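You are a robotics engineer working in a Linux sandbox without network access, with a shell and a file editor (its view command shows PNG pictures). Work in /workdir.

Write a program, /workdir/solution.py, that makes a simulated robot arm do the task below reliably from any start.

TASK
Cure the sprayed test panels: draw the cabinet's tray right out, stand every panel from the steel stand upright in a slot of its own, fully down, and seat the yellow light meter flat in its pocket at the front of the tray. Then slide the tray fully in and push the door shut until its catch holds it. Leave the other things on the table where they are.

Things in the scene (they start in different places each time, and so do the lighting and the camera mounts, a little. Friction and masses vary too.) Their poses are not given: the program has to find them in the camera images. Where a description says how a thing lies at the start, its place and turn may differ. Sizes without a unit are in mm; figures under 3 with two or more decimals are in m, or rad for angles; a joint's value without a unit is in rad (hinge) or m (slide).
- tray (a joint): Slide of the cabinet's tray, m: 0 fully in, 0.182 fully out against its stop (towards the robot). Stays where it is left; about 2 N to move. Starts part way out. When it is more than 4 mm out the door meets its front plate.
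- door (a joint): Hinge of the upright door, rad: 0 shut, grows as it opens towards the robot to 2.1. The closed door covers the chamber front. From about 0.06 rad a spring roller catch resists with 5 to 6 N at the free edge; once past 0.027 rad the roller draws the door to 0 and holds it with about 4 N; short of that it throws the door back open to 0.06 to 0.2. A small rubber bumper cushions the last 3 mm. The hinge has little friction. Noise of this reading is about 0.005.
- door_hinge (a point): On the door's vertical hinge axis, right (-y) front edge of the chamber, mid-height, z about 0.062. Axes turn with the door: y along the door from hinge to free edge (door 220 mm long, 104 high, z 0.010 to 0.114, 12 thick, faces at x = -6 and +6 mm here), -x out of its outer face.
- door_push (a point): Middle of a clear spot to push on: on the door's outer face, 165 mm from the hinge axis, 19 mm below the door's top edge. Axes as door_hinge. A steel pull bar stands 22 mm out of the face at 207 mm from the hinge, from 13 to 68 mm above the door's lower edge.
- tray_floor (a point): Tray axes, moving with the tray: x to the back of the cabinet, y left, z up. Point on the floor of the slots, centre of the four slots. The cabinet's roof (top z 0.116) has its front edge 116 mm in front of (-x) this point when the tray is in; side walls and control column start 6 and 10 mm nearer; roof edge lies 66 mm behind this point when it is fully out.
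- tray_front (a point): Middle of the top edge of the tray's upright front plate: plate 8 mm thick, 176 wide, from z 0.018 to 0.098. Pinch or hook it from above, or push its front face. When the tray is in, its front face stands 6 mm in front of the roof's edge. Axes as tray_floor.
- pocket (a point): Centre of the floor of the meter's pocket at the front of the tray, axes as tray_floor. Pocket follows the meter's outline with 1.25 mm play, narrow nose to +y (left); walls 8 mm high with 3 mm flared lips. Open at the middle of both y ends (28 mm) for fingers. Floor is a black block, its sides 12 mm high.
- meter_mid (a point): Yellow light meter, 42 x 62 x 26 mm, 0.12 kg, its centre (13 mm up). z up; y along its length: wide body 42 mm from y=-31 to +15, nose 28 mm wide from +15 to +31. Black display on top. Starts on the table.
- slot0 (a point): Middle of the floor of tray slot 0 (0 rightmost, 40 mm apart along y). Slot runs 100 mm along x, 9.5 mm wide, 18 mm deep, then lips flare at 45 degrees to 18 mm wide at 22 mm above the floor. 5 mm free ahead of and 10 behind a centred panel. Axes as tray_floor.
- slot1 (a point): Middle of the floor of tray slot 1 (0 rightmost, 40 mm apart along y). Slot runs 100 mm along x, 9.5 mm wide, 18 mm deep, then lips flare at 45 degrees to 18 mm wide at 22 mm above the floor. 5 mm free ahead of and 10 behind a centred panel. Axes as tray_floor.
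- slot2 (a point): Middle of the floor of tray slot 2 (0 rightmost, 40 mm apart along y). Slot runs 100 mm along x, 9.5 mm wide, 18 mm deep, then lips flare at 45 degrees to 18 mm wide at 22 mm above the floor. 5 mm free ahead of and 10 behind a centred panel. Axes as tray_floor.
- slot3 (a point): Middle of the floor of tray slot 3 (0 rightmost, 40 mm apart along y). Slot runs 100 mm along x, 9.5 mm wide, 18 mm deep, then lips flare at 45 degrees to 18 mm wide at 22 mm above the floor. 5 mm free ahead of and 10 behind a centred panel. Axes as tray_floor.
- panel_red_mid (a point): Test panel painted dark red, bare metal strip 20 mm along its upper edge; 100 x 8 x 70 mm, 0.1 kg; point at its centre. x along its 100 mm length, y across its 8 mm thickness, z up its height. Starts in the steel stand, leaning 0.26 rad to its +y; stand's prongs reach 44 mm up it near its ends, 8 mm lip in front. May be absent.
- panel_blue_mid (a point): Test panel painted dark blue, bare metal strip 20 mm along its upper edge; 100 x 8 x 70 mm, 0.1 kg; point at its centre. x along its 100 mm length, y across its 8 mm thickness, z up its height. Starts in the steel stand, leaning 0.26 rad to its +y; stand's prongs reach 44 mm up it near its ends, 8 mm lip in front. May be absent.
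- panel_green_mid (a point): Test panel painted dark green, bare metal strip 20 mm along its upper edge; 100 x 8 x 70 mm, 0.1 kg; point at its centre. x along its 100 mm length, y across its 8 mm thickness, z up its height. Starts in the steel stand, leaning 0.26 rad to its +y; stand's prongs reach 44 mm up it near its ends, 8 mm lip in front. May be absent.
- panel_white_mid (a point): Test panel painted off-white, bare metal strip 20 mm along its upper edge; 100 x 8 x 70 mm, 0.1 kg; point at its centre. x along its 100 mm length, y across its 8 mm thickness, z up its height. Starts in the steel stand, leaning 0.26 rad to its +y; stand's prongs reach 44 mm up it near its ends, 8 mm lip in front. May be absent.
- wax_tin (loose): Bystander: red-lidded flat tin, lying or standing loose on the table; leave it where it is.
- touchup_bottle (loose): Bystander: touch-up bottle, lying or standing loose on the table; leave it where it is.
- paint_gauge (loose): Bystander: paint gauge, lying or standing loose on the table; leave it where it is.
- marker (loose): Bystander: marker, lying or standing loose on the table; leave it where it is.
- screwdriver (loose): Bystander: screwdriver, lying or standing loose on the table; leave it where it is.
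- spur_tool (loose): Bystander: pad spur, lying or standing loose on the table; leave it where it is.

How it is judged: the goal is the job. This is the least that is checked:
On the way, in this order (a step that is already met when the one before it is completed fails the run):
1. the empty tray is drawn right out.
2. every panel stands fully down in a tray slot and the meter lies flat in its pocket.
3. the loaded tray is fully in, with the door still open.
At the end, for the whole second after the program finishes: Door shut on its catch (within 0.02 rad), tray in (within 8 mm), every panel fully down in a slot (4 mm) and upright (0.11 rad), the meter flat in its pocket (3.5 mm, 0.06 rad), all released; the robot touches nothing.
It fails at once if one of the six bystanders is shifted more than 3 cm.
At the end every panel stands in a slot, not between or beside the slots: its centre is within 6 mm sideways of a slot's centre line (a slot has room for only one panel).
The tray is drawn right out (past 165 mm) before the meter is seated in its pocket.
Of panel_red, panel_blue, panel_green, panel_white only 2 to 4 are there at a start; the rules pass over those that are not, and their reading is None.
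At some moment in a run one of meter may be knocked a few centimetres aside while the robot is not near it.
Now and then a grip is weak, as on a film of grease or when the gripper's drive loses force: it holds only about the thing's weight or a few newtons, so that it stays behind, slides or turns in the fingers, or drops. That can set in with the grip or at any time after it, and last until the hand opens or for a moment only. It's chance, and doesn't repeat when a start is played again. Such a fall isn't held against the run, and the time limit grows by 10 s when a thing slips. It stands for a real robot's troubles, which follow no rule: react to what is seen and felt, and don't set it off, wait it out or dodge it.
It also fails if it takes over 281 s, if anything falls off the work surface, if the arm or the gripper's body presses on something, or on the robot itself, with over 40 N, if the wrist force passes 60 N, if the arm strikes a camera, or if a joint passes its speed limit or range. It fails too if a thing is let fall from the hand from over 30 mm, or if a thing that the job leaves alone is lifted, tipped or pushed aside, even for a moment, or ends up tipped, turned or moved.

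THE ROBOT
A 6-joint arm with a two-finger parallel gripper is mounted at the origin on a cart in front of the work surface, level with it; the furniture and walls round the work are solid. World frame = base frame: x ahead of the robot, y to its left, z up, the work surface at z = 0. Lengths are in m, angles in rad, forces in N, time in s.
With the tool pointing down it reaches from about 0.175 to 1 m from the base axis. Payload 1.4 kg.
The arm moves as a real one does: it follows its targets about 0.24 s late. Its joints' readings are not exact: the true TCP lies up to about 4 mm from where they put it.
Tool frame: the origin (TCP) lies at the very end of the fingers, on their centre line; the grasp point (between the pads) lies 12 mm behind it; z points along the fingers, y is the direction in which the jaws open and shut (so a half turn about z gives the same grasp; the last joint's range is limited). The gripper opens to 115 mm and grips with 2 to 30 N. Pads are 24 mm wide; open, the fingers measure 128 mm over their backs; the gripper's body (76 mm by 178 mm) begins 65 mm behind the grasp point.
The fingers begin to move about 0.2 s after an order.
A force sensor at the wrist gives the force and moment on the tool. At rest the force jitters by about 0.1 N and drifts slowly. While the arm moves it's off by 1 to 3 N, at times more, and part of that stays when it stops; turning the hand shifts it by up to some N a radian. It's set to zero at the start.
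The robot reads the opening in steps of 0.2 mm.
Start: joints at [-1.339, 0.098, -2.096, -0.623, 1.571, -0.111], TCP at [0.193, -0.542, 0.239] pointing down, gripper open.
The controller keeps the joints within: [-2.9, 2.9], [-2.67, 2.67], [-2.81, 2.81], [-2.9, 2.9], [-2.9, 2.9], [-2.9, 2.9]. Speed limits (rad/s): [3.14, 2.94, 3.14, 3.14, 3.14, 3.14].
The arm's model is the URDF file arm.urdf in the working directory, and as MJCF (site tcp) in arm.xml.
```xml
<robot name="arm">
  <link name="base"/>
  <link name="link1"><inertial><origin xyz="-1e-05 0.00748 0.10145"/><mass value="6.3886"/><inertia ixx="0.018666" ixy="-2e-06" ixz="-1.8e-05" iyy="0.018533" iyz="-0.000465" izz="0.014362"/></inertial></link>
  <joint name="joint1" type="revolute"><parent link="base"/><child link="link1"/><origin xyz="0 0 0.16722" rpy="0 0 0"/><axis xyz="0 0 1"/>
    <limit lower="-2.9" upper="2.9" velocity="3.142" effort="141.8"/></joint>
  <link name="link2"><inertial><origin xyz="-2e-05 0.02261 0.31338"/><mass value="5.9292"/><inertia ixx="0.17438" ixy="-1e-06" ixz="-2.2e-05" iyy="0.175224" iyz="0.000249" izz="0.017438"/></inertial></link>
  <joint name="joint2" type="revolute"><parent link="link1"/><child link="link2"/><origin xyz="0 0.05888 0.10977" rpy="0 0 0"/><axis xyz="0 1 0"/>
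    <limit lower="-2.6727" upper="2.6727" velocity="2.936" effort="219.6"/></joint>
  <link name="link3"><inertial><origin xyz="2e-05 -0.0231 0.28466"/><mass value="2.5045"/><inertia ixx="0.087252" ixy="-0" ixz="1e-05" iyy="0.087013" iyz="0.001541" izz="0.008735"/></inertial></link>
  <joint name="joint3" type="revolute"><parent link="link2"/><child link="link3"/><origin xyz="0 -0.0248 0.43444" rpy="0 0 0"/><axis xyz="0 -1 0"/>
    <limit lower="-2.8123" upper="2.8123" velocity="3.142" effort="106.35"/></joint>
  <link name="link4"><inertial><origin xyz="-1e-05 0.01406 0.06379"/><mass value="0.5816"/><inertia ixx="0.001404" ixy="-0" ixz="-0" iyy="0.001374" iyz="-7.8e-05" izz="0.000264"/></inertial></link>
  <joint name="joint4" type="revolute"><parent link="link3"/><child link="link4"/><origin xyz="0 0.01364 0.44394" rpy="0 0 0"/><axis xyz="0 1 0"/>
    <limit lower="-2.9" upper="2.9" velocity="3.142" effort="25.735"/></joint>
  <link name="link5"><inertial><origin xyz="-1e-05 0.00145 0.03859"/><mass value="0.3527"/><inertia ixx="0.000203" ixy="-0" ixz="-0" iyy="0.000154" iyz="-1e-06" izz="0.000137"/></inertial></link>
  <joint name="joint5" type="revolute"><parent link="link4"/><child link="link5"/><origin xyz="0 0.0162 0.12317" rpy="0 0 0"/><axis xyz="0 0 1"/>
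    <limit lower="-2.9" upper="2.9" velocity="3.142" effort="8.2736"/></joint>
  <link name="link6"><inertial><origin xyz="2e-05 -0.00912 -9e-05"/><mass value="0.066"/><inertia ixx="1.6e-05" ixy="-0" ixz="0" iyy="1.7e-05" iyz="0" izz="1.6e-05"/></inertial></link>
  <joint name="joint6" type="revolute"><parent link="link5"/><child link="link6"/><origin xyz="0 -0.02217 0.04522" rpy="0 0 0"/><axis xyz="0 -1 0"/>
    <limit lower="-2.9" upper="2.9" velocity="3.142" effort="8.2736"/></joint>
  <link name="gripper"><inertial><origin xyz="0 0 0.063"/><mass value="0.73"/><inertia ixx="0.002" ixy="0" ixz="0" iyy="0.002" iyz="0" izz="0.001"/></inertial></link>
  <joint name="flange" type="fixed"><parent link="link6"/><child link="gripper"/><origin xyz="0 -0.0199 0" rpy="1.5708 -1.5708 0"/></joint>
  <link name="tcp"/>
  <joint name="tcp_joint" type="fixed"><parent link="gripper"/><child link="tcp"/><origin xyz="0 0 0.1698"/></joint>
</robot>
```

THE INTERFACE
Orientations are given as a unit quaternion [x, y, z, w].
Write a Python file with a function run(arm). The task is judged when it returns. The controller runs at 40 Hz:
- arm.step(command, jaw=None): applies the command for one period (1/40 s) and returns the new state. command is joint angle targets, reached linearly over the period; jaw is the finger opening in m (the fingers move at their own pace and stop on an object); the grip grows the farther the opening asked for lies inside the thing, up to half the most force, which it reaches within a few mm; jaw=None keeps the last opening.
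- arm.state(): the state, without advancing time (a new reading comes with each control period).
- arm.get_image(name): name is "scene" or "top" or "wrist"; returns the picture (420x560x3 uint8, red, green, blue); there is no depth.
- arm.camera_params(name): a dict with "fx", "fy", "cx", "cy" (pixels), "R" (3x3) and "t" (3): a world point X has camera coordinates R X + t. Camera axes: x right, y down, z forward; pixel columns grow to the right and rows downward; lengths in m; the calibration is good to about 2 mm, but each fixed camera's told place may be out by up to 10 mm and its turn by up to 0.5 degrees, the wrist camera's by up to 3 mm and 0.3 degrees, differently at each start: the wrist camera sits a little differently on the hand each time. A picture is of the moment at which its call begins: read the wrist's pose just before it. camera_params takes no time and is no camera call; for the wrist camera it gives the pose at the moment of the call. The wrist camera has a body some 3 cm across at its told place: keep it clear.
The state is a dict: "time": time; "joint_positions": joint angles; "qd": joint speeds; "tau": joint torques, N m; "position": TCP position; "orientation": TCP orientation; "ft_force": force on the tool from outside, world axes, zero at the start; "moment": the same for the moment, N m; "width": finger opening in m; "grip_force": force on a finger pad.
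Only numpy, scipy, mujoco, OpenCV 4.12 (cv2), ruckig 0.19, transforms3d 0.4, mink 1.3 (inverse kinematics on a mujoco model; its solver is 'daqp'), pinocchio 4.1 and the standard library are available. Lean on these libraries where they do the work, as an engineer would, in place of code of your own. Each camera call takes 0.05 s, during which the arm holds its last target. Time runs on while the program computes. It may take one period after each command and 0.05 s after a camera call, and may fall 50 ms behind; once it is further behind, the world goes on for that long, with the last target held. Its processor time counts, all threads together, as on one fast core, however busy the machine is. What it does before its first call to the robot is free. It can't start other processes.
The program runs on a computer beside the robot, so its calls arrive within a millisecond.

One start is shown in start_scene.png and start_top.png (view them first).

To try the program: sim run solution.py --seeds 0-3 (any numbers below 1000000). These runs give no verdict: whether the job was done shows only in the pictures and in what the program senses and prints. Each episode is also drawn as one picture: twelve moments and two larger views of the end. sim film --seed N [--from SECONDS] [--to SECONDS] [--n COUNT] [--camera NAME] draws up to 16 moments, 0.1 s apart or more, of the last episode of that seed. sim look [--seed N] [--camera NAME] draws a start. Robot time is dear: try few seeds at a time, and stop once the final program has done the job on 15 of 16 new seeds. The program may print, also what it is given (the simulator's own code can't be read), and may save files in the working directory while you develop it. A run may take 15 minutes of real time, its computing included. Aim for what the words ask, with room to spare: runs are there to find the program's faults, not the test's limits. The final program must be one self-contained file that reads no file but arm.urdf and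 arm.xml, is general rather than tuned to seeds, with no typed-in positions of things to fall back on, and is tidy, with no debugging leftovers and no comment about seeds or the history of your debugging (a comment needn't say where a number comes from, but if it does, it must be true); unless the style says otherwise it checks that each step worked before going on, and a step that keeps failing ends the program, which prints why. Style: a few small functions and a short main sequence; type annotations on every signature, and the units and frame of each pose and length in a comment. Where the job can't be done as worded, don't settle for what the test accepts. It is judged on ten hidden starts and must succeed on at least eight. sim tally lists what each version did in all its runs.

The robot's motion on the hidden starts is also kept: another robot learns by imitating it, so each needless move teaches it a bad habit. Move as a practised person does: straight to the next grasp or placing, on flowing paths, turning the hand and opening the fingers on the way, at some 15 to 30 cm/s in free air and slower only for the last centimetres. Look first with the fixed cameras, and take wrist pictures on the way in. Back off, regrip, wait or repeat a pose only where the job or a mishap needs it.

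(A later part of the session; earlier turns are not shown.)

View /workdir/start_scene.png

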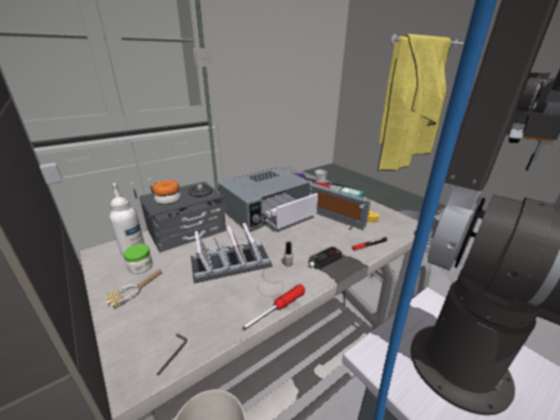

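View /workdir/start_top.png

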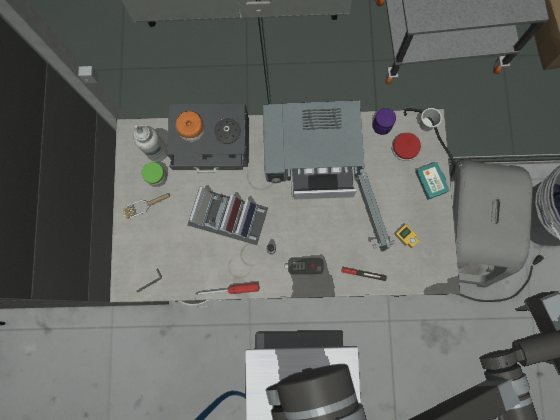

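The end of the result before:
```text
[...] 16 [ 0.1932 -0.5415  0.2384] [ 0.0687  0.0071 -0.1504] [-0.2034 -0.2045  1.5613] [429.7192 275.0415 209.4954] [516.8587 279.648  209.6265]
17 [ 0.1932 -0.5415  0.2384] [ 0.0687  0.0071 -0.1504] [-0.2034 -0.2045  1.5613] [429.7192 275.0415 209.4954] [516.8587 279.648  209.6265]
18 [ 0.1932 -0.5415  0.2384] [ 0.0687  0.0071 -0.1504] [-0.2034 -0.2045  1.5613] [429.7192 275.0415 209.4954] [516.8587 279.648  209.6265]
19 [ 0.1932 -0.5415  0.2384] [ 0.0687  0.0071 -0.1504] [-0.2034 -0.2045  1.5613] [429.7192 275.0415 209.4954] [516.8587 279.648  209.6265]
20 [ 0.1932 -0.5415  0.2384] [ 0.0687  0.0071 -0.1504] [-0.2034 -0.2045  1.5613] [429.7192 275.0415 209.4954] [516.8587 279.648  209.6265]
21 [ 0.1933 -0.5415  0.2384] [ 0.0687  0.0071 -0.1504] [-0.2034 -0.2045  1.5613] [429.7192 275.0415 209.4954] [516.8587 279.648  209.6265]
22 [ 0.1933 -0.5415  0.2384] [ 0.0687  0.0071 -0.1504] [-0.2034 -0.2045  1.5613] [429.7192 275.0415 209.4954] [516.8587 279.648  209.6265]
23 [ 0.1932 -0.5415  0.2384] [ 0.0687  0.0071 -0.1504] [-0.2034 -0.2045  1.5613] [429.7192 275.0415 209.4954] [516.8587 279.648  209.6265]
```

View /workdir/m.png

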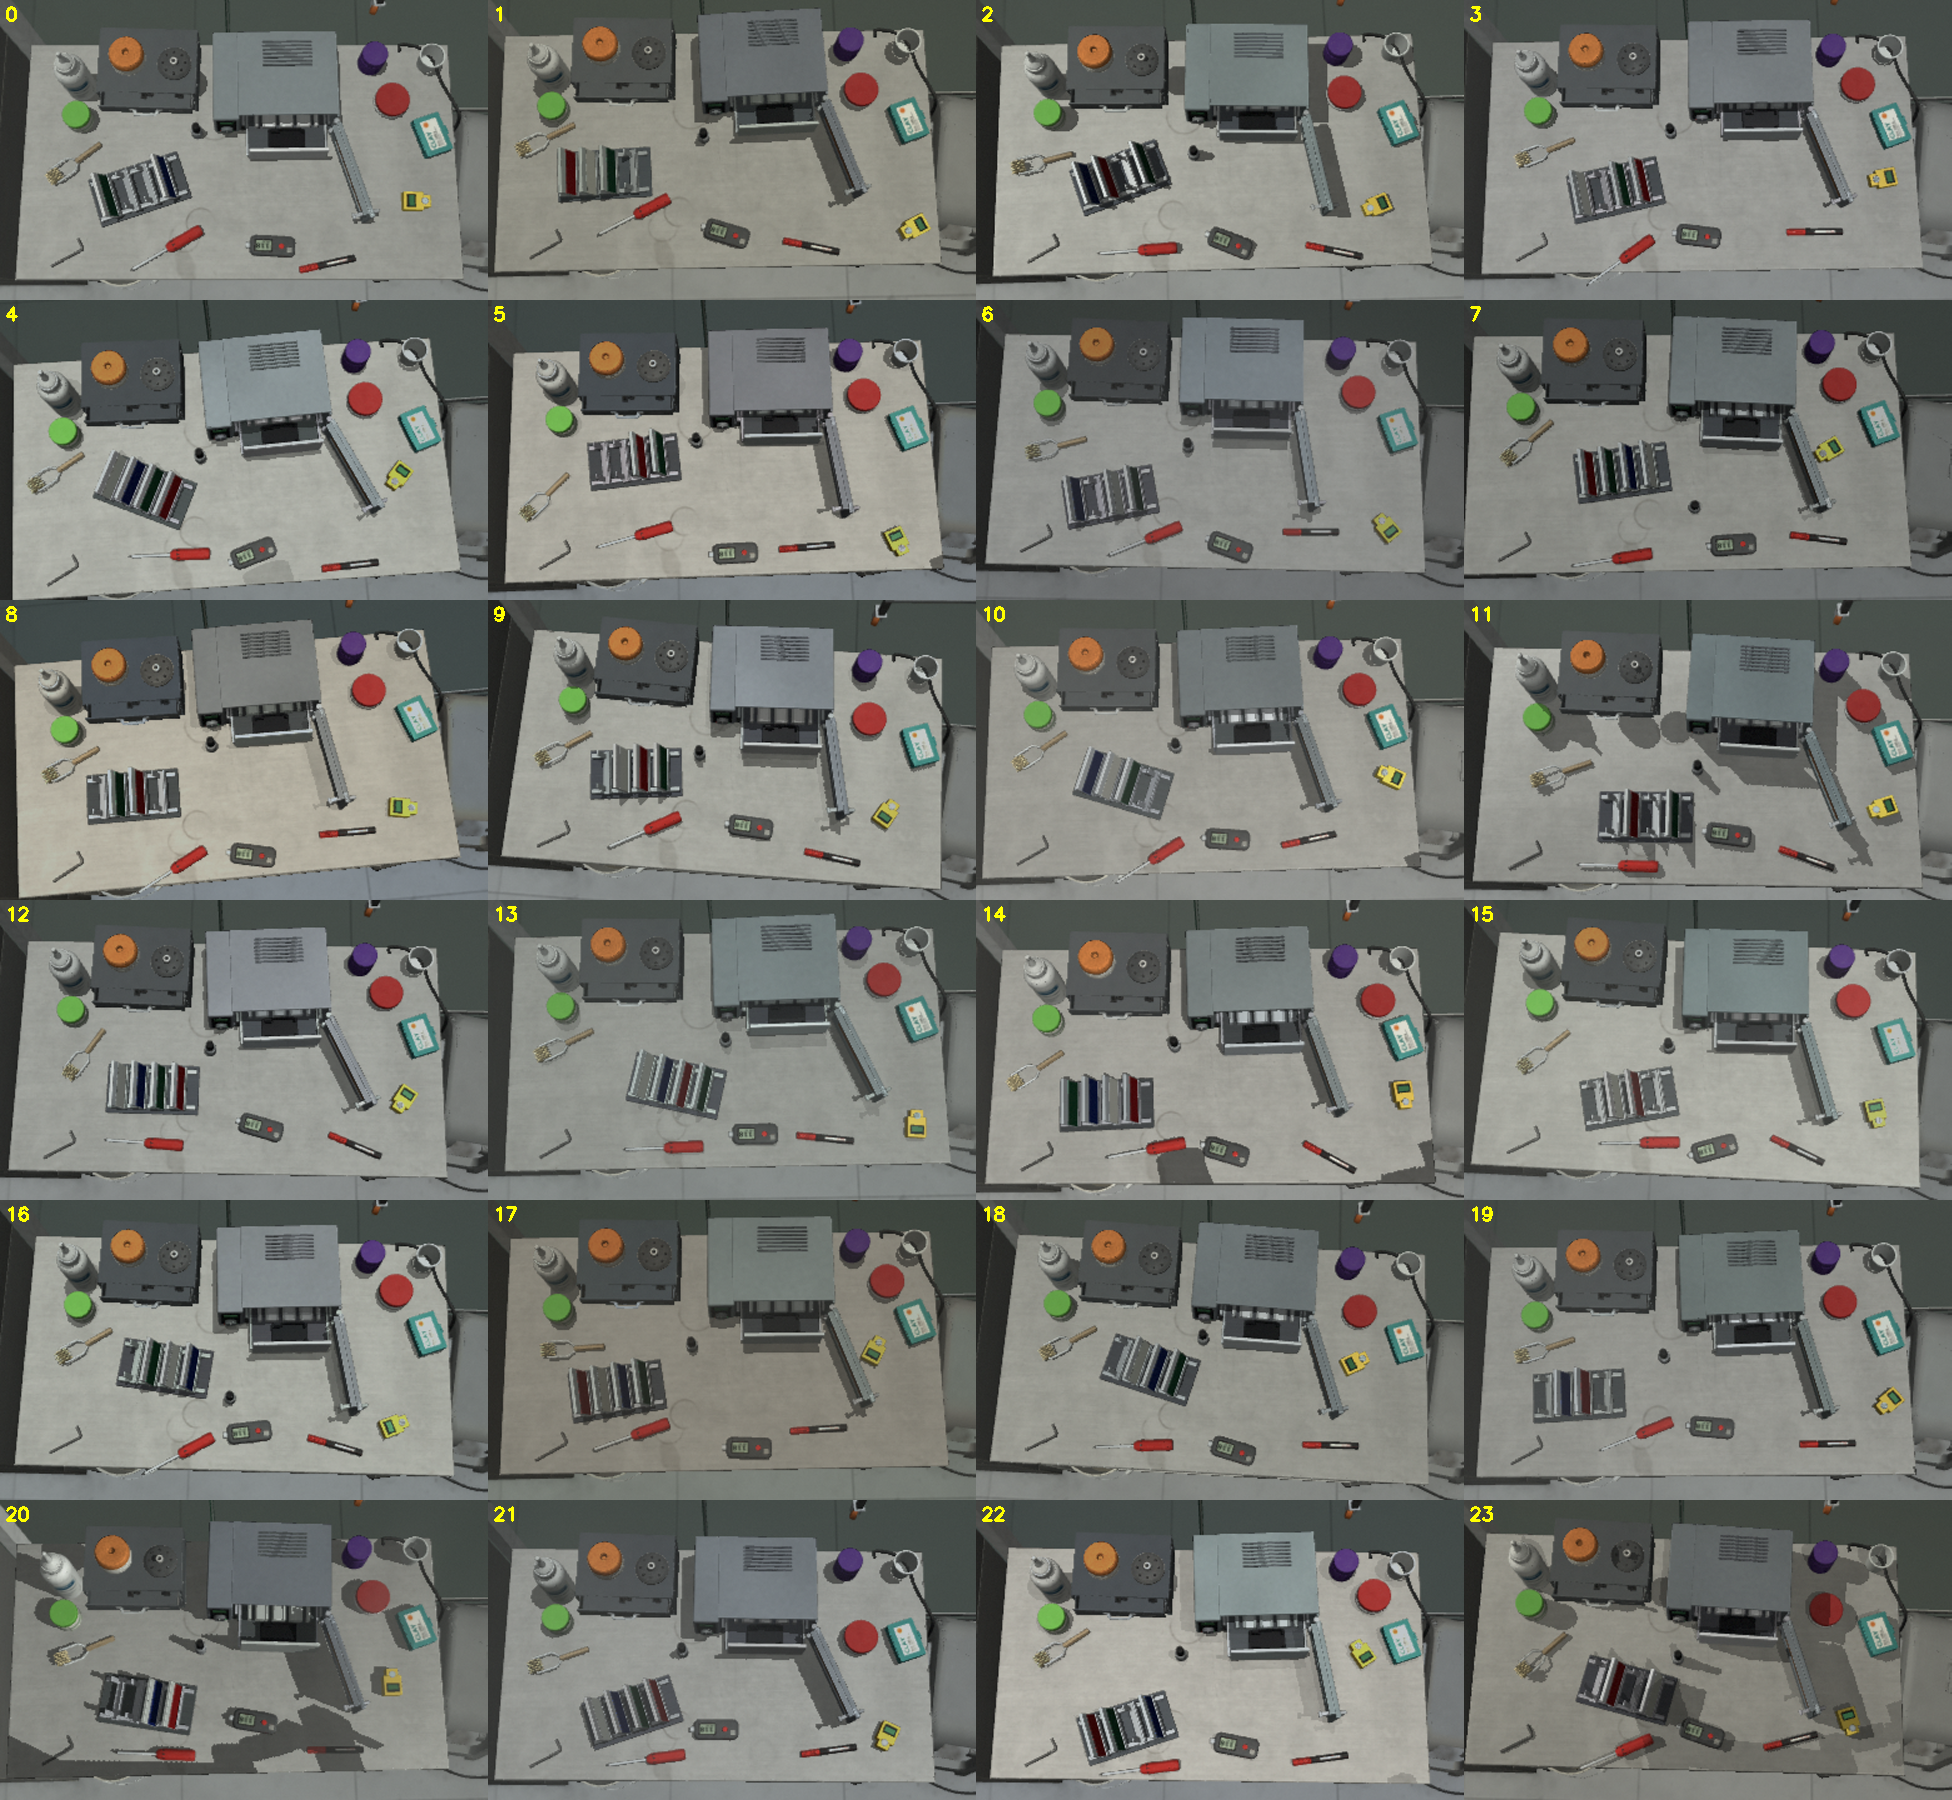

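```bash
cd /workdir; python - <<'E'
import pickle,cv2,numpy as np
ims=[]
for i in [0,1,2,8,20,23]:
    pics,_=pickle.load(open(f'd/s{i}.pkl','rb'))
    im=pics[2][2][240:420,:,::-1]
    im=np.hstack([im[:,0:140],im[:,390:530]])
    im=(255*(im/255.)**.6).astype(np.uint8)
    ims.append(cv2.resize(im,None,fx=3,fy=3,interpolation=cv2.INTER_CUBIC))
cv2.imwrite('m.png',np.vstack([np.hstack(ims[i:i+2]) for i in range(0,6,2)]))
E
cp m.png m1.png; python - <<'E'
import pickle,cv2,numpy as np
pics,_=pickle.load(open('d/e1.pkl','rb'))
ims=[cv2.resize((255*(pics[i][2][...,::-1]/255.)**.6).astype(np.uint8),None,fx=1.75,fy=1.75,interpolation=cv2.INTER_CUBIC) for i in (13,17,12,18)]
cv2.imwrite('m.png',np.vstack([np.hstack(ims[i:i+2]) for i in range(0,4,2)]))
E
```

View /workdir/m1.png

View /workdir/m.png

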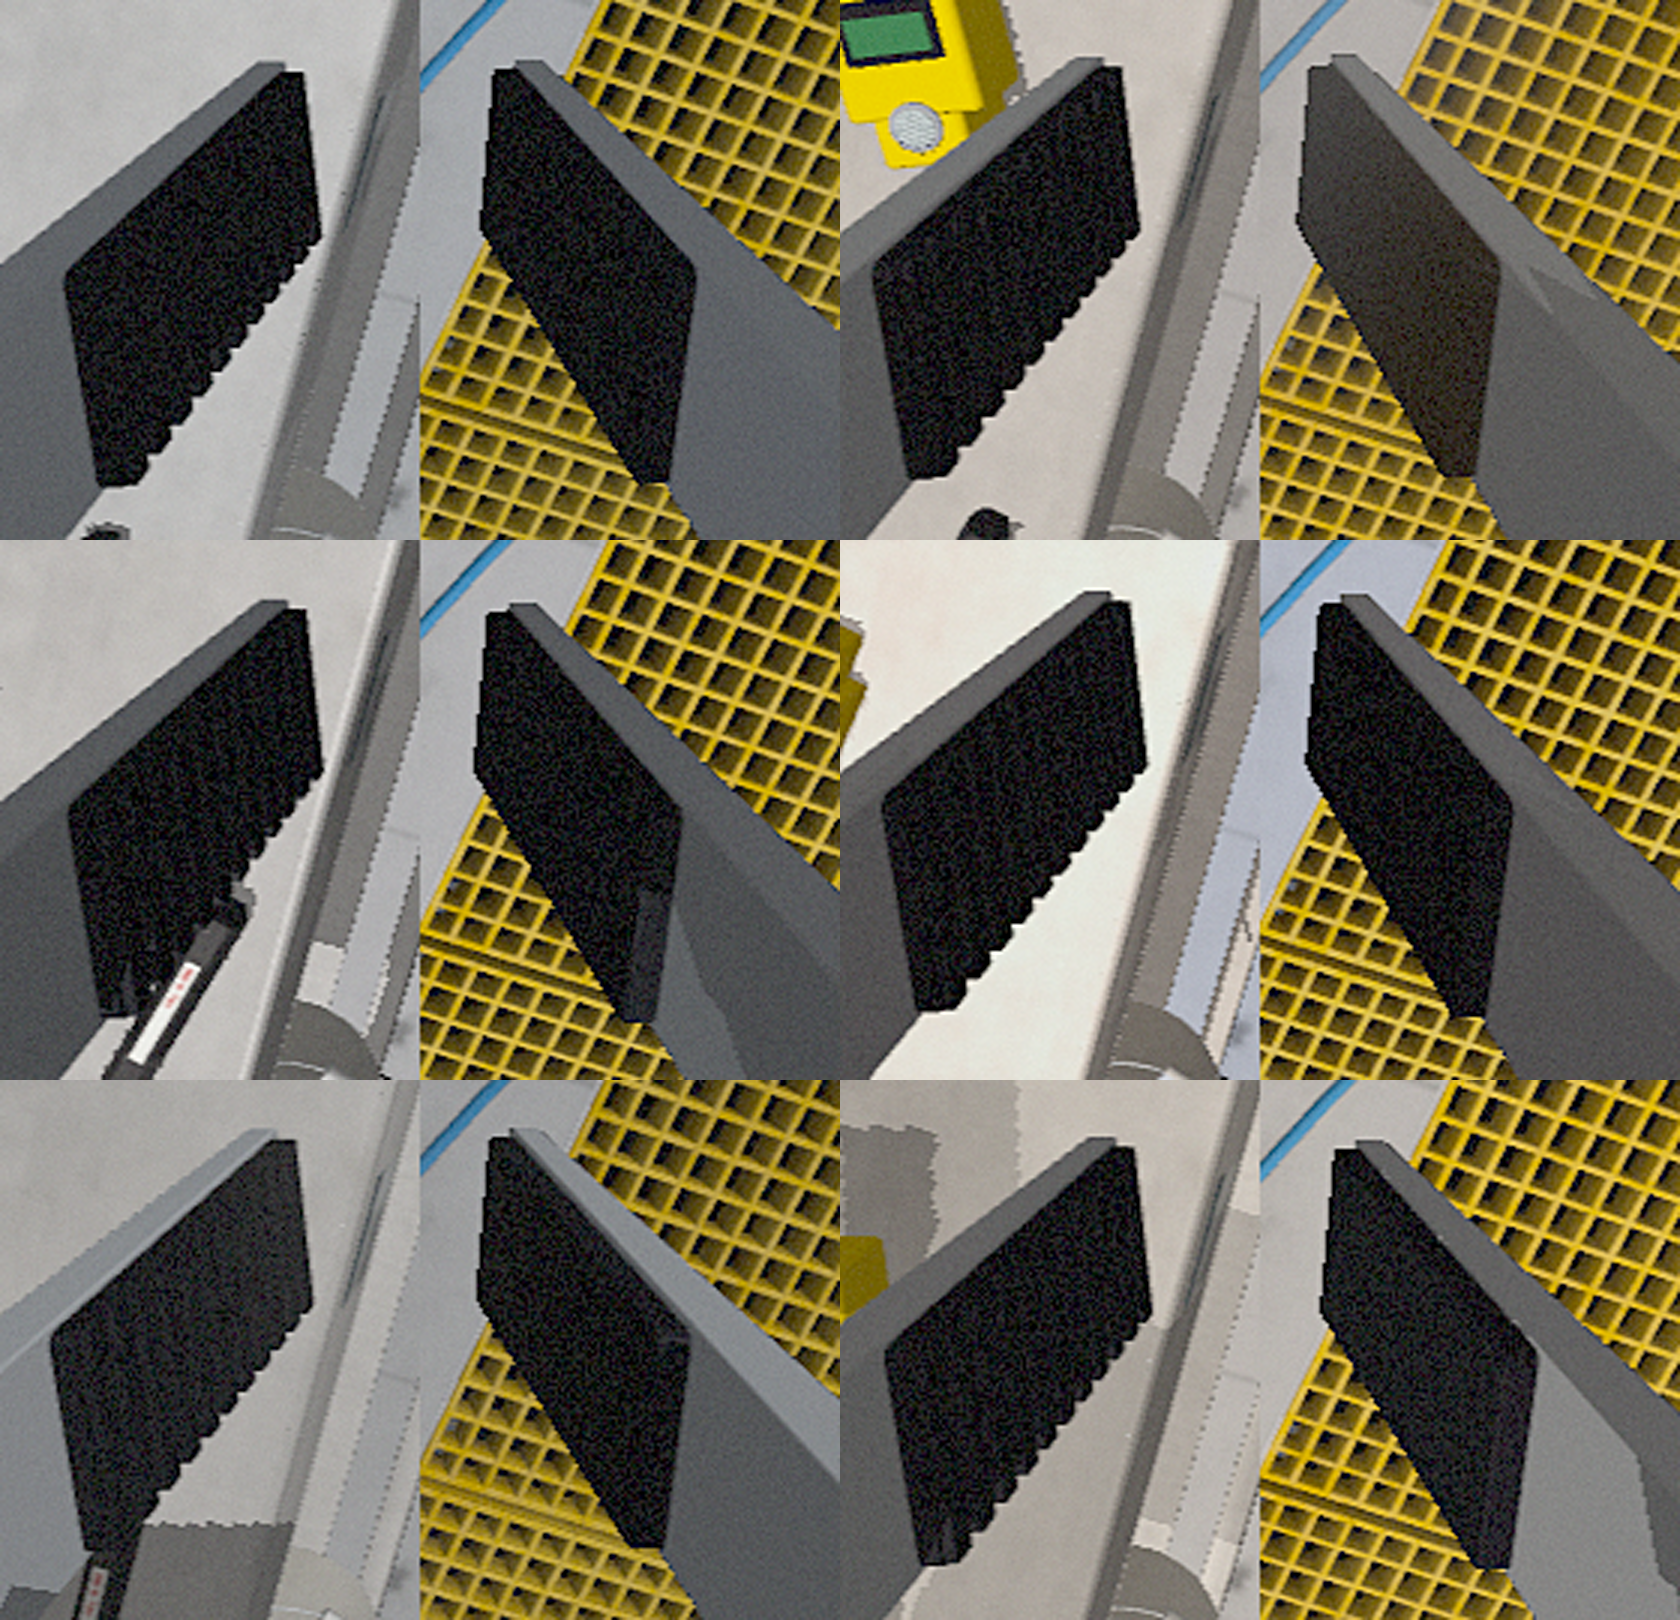

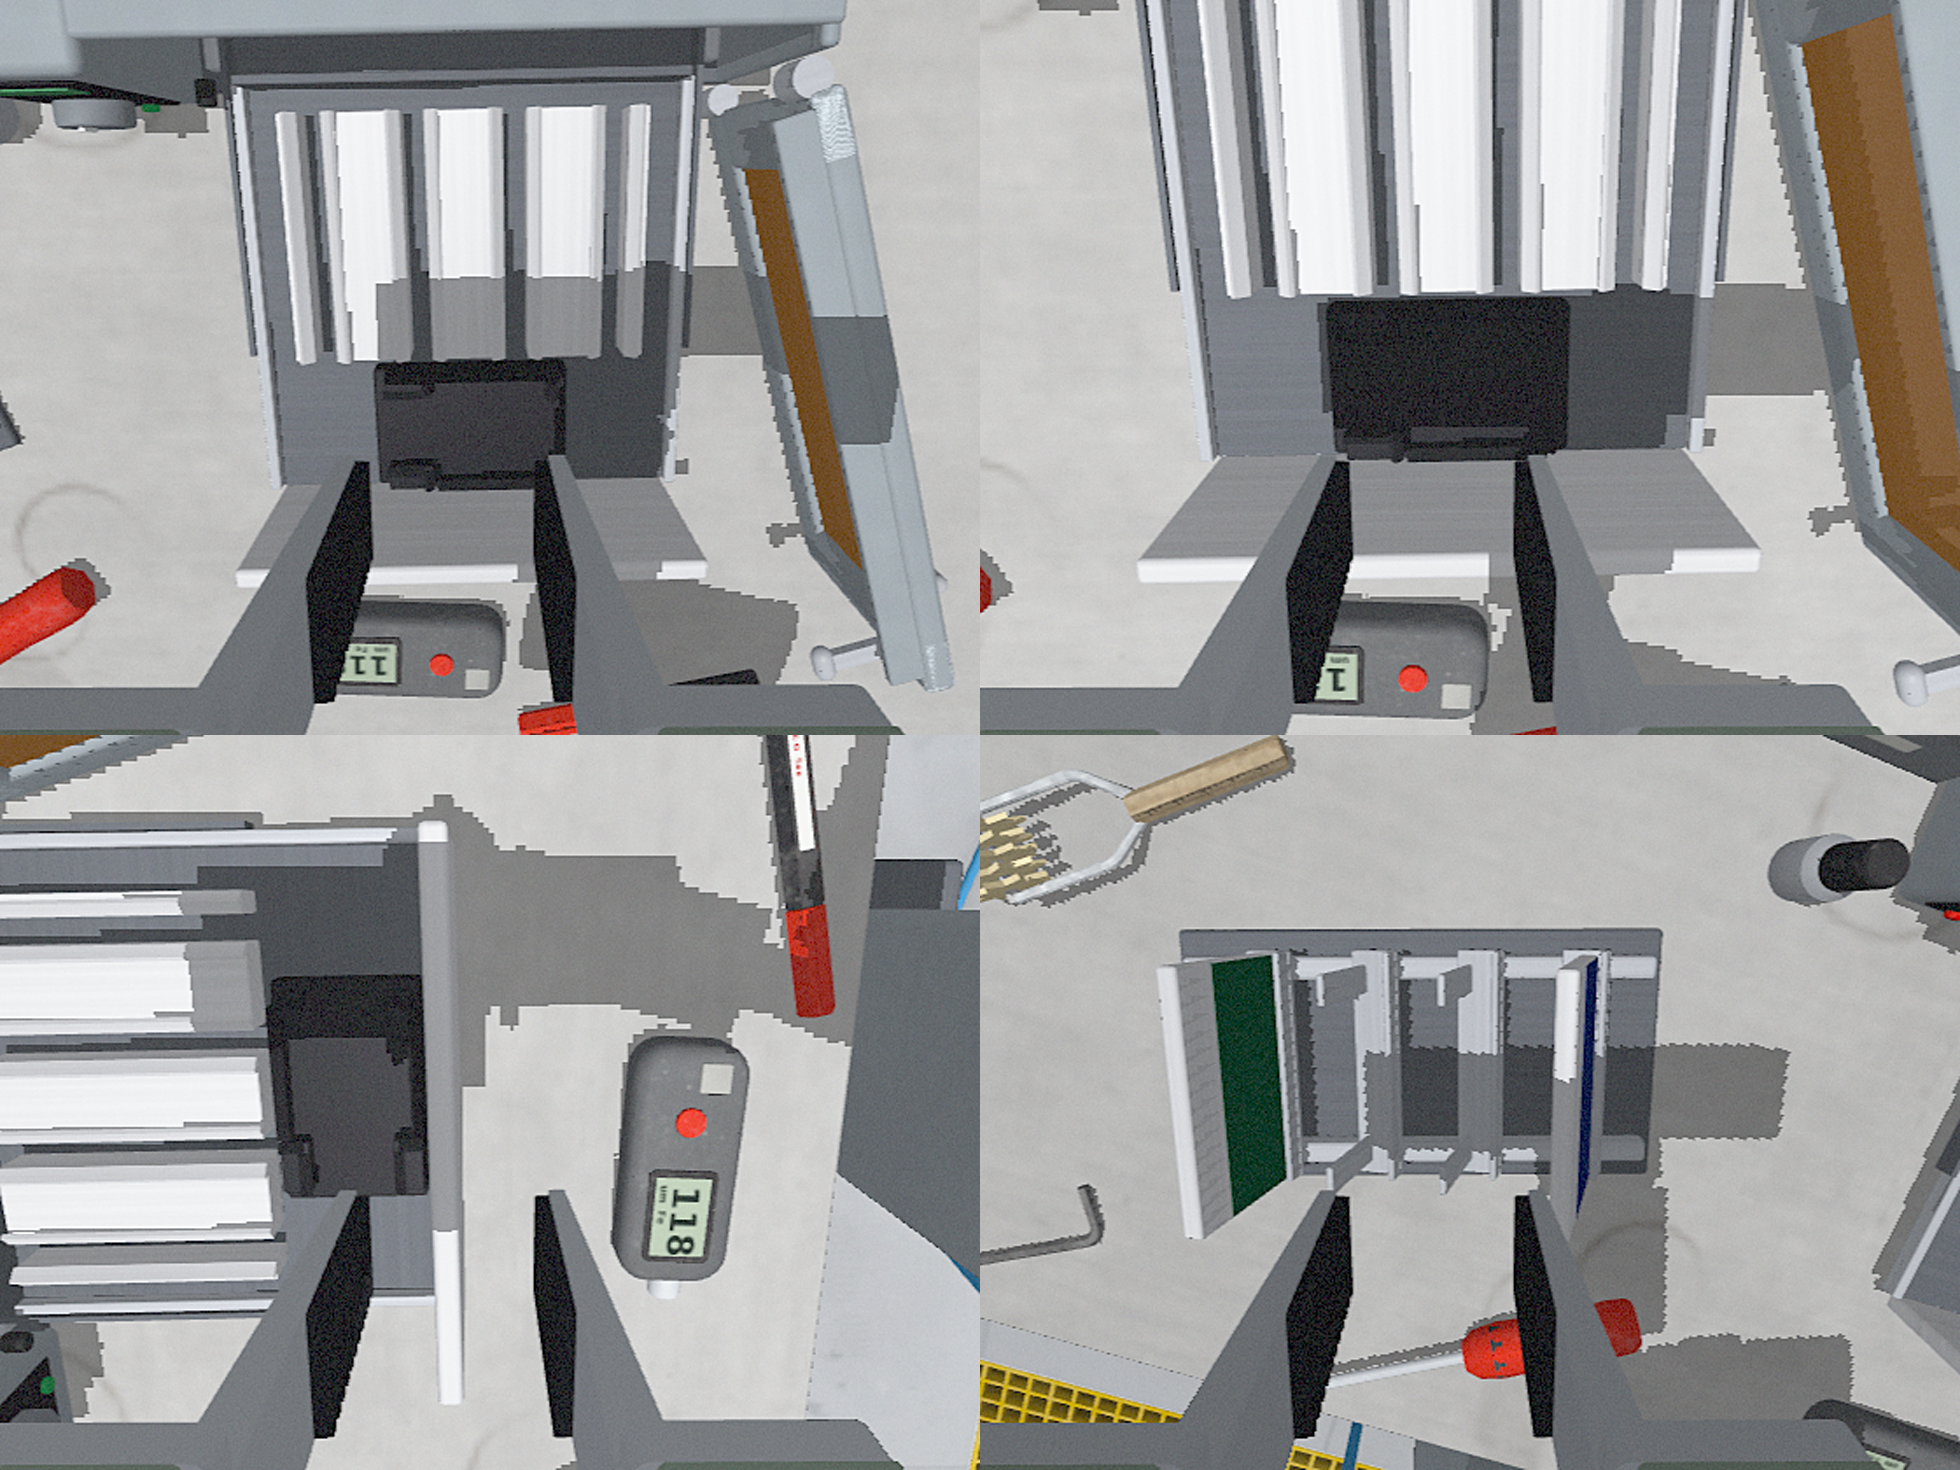

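```bash
cd /workdir; cat > tri.py <<'E'
import pickle,cv2,numpy as np
from scipy.spatial.transform import Rotation as Ro
from scipy.optimize import least_squares
np.set_printoptions(precision=4,suppress=True,linewidth=200)
pics,_=pickle.load(open('d/e1.pkl','rb'))
def cam(p,s):
    Rt=Ro.from_quat(s['orientation']).as_matrix();R=np.array(p['R']);c=-R.T@p['t']
    return R@Rt,Rt.T@(c-s['position'])
def pr(p,R,c,X):
    x=(X-c)@R.T;return np.stack([p['fx']*x[:,0]/x[:,2]+p['cx'],p['fy']*x[:,1]/x[:,2]+p['cy']],1)
def edges(g,w):
    px,L,th,pb=g
    E=[]
    for s in(-1,1):
        y=s*w/2;yo=s*(w/2+th)
        E+=[((px*.8,y,0),(-px*.8,y,0),(0,-s,0)),((px,yo,-.002),(px,yo,-L*.9),(0,s,0)),((px*.7,yo,-L),(-px*.8,yo,-L),(0,s,0)),((px,y+s*th*.2,0),(px,y+s*th*.7,0),(1,0,0)),((-pb,y,-.003),(-pb,y,-L*.9),(0,-s,0)),((-px,y+s*th*.2,-L),(-px,y+s*th*.7,-L),(-1,0,0))]
    P=[];T=[];O=[]
    for a,b,o in E:
        a,b=np.array(a),np.array(b);n=12 if abs(a[1]-b[1])<1e-9 else 4
        for u in np.linspace(0,1,n):P.append(a+u*(b-a));T.append((b-a)/np.linalg.norm(b-a));O.append(o)
    return np.array(P),np.array(T),np.array(O,float)
data=[]
for i in range(24):
    n,p,im,s=pickle.load(open(f'd/s{i}.pkl','rb'))[0][2];data.append((i,p,im,s))
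for k in (3,13,18,22): data.append((0,*pics[k][1:]))
def proj(x,i,p,s,off=None):
    R,c=cam(p,s);P,T,O=edges(x[:4],s['width']);d=x[4+6*i:10+6*i]
    R=R@Ro.from_rotvec(d[3:]).as_matrix();c=c+d[:3]
    if off is None: return pr(p,R,c,P)
    u=pr(p,R,c,P);t=pr(p,R,c,P+T*1e-4)-u;o=pr(p,R,c,P+O*1e-4)-u
    n=np.stack([t[:,1],-t[:,0]],1);n/=np.linalg.norm(n,axis=1)[:,None];n*=np.sign((n*o).sum(1))[:,None];return u,n
x=np.r_[.010,.036,.0025,.010,np.zeros(144)]
for r in (10,6,4,3):
    obs=[]
    for i,p,im,s in data:
        u,n=proj(x,i,p,s,1);g=cv2.GaussianBlur(im.astype(np.float32).mean(2),(0,0),.8)
        k=np.arange(-r,r+.1,.25);m=(u[:,None]+n[:,None]*k[None,:,None]).astype(np.float32)
        pf=cv2.remap(g,m[...,0],m[...,1],cv2.INTER_LINEAR);d=(pf[:,4:]-pf[:,:-4])/(np.minimum.accumulate(pf[:,::-1],1)[:,::-1][:,:-4]+20);j=d.argmax(1)
        obs.append((u+n*k[j+2][:,None],n))
    def f(x): return np.concatenate([((proj(x,i,p,s)-o[0])*o[1]).sum(1) for (i,p,im,s),o in zip(data,obs)]+[(x[4:].reshape(-1,6)/[.003,.003,.003,.003,.003,.003]).ravel()*.5])
    sol=least_squares(f,x,loss='soft_l1',f_scale=.7,x_scale=1e-3,max_nfev=6);x=sol.x;print(x[:4],np.median(abs(sol.fun)))
D=x[4:].reshape(-1,6);print(D*1e3);print(D.mean(0)*1e3,D.std(0)*1e3)
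ims=[]
for i,p,im,s in [data[0],data[1],data[25],data[20]]:
    I=cv2.resize((255*(im[240:,:,::-1]/255.)**.6).astype(np.uint8),None,fx=3,fy=3,interpolation=cv2.INTER_CUBIC)
    for u in proj(x,i,p,s):cv2.circle(I,(int(u[0]*3+1.5),int((u[1]-240)*3+1.5)),2,(0,0,255),-1)
    ims.append(I)
cv2.imwrite('m.png',np.vstack(ims))
E
time python tri.py
```

View /workdir/m.png

```text
[0.0108 0.0319 0.0035 0.0102] 1.051900281387839
[0.0112 0.0321 0.0029 0.0106] 0.4142808767062969
[0.0114 0.0319 0.0029 0.0103] 0.3602464475098254
[0.0114 0.0319 0.0029 0.0104] 0.3318045401963396
[[ 2.4876 -1.5138  3.3871  6.0135  1.8539 -0.2535]
 [ 1.6798  1.4334  2.7342  5.3471 -0.4387  0.2696]
 [ 2.3806 -0.2557  1.7627 -1.1575 -2.7447  3.3789]
 [ 0.0702 -0.3793  3.409   3.978  -2.5922  0.3558]
 [ 0.0842  0.8177 -0.0255 -0.5871  1.3616 -4.9197]
 [-1.5315 -1.7497  1.456   4.852   0.297   6.3147]
 [ 0.5101 -0.7862  4.503   1.1207 -1.6326  0.001 ]
 [ 0.3675  1.4482  3.0915 -1.0614 -2.2254 -2.5064]
 [ 1.3732  1.1852  3.2283 -1.1803  0.7701  3.5376]
 [ 0.5344 -1.3363  2.9866  2.6259  0.6239  0.1178]
 [ 2.3138  2.6006  1.094  -0.5503  0.6575 -3.2934]
 [ 2.8429 -0.9355  1.3673 -0.5029 -1.0446  3.9069]
 [-0.779   0.2906  4.2929  1.4326 -2.5061  1.0285]
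 [ 1.1734 -0.7453  4.0213 -2.6541  4.3714 -0.7567]
 [ 1.8499 -0.6919  2.7098  1.6129  0.6792  0.4674]
 [-0.5564  0.6433  0.9534  5.2741 -5.8893 13.7344]
 [ 2.5862  1.9505  4.3434 -5.7699  4.236  -2.4909]
 [-1.2098  0.7369  4.5869 -1.7063  0.0783  3.6122]
 [ 2.3183  0.1591  4.4302 -2.1345  0.1564  0.9139]
 [ 1.6166  1.0699  2.934   1.4229  2.3967  6.2785]
 [ 0.621   0.4728  3.6979 -0.2386  1.5873 -3.117 ]
 [-0.35   -0.3032  3.1343  1.2587  0.3861  2.6903]
 [ 1.7168 -0.4601  1.8214  1.634   0.9538  0.0893]
 [ 0.9684  1.2373  4.6513 -5.3289 -1.6119 -3.9958]]
[ 0.9612  0.2037  2.9405  0.5709 -0.0115  1.0568] [1.2435 1.1169 1.2905 3.0565 2.2396 3.9623]

real	1m48.243s
user	2m0.883s
sys	0m0.424s
```

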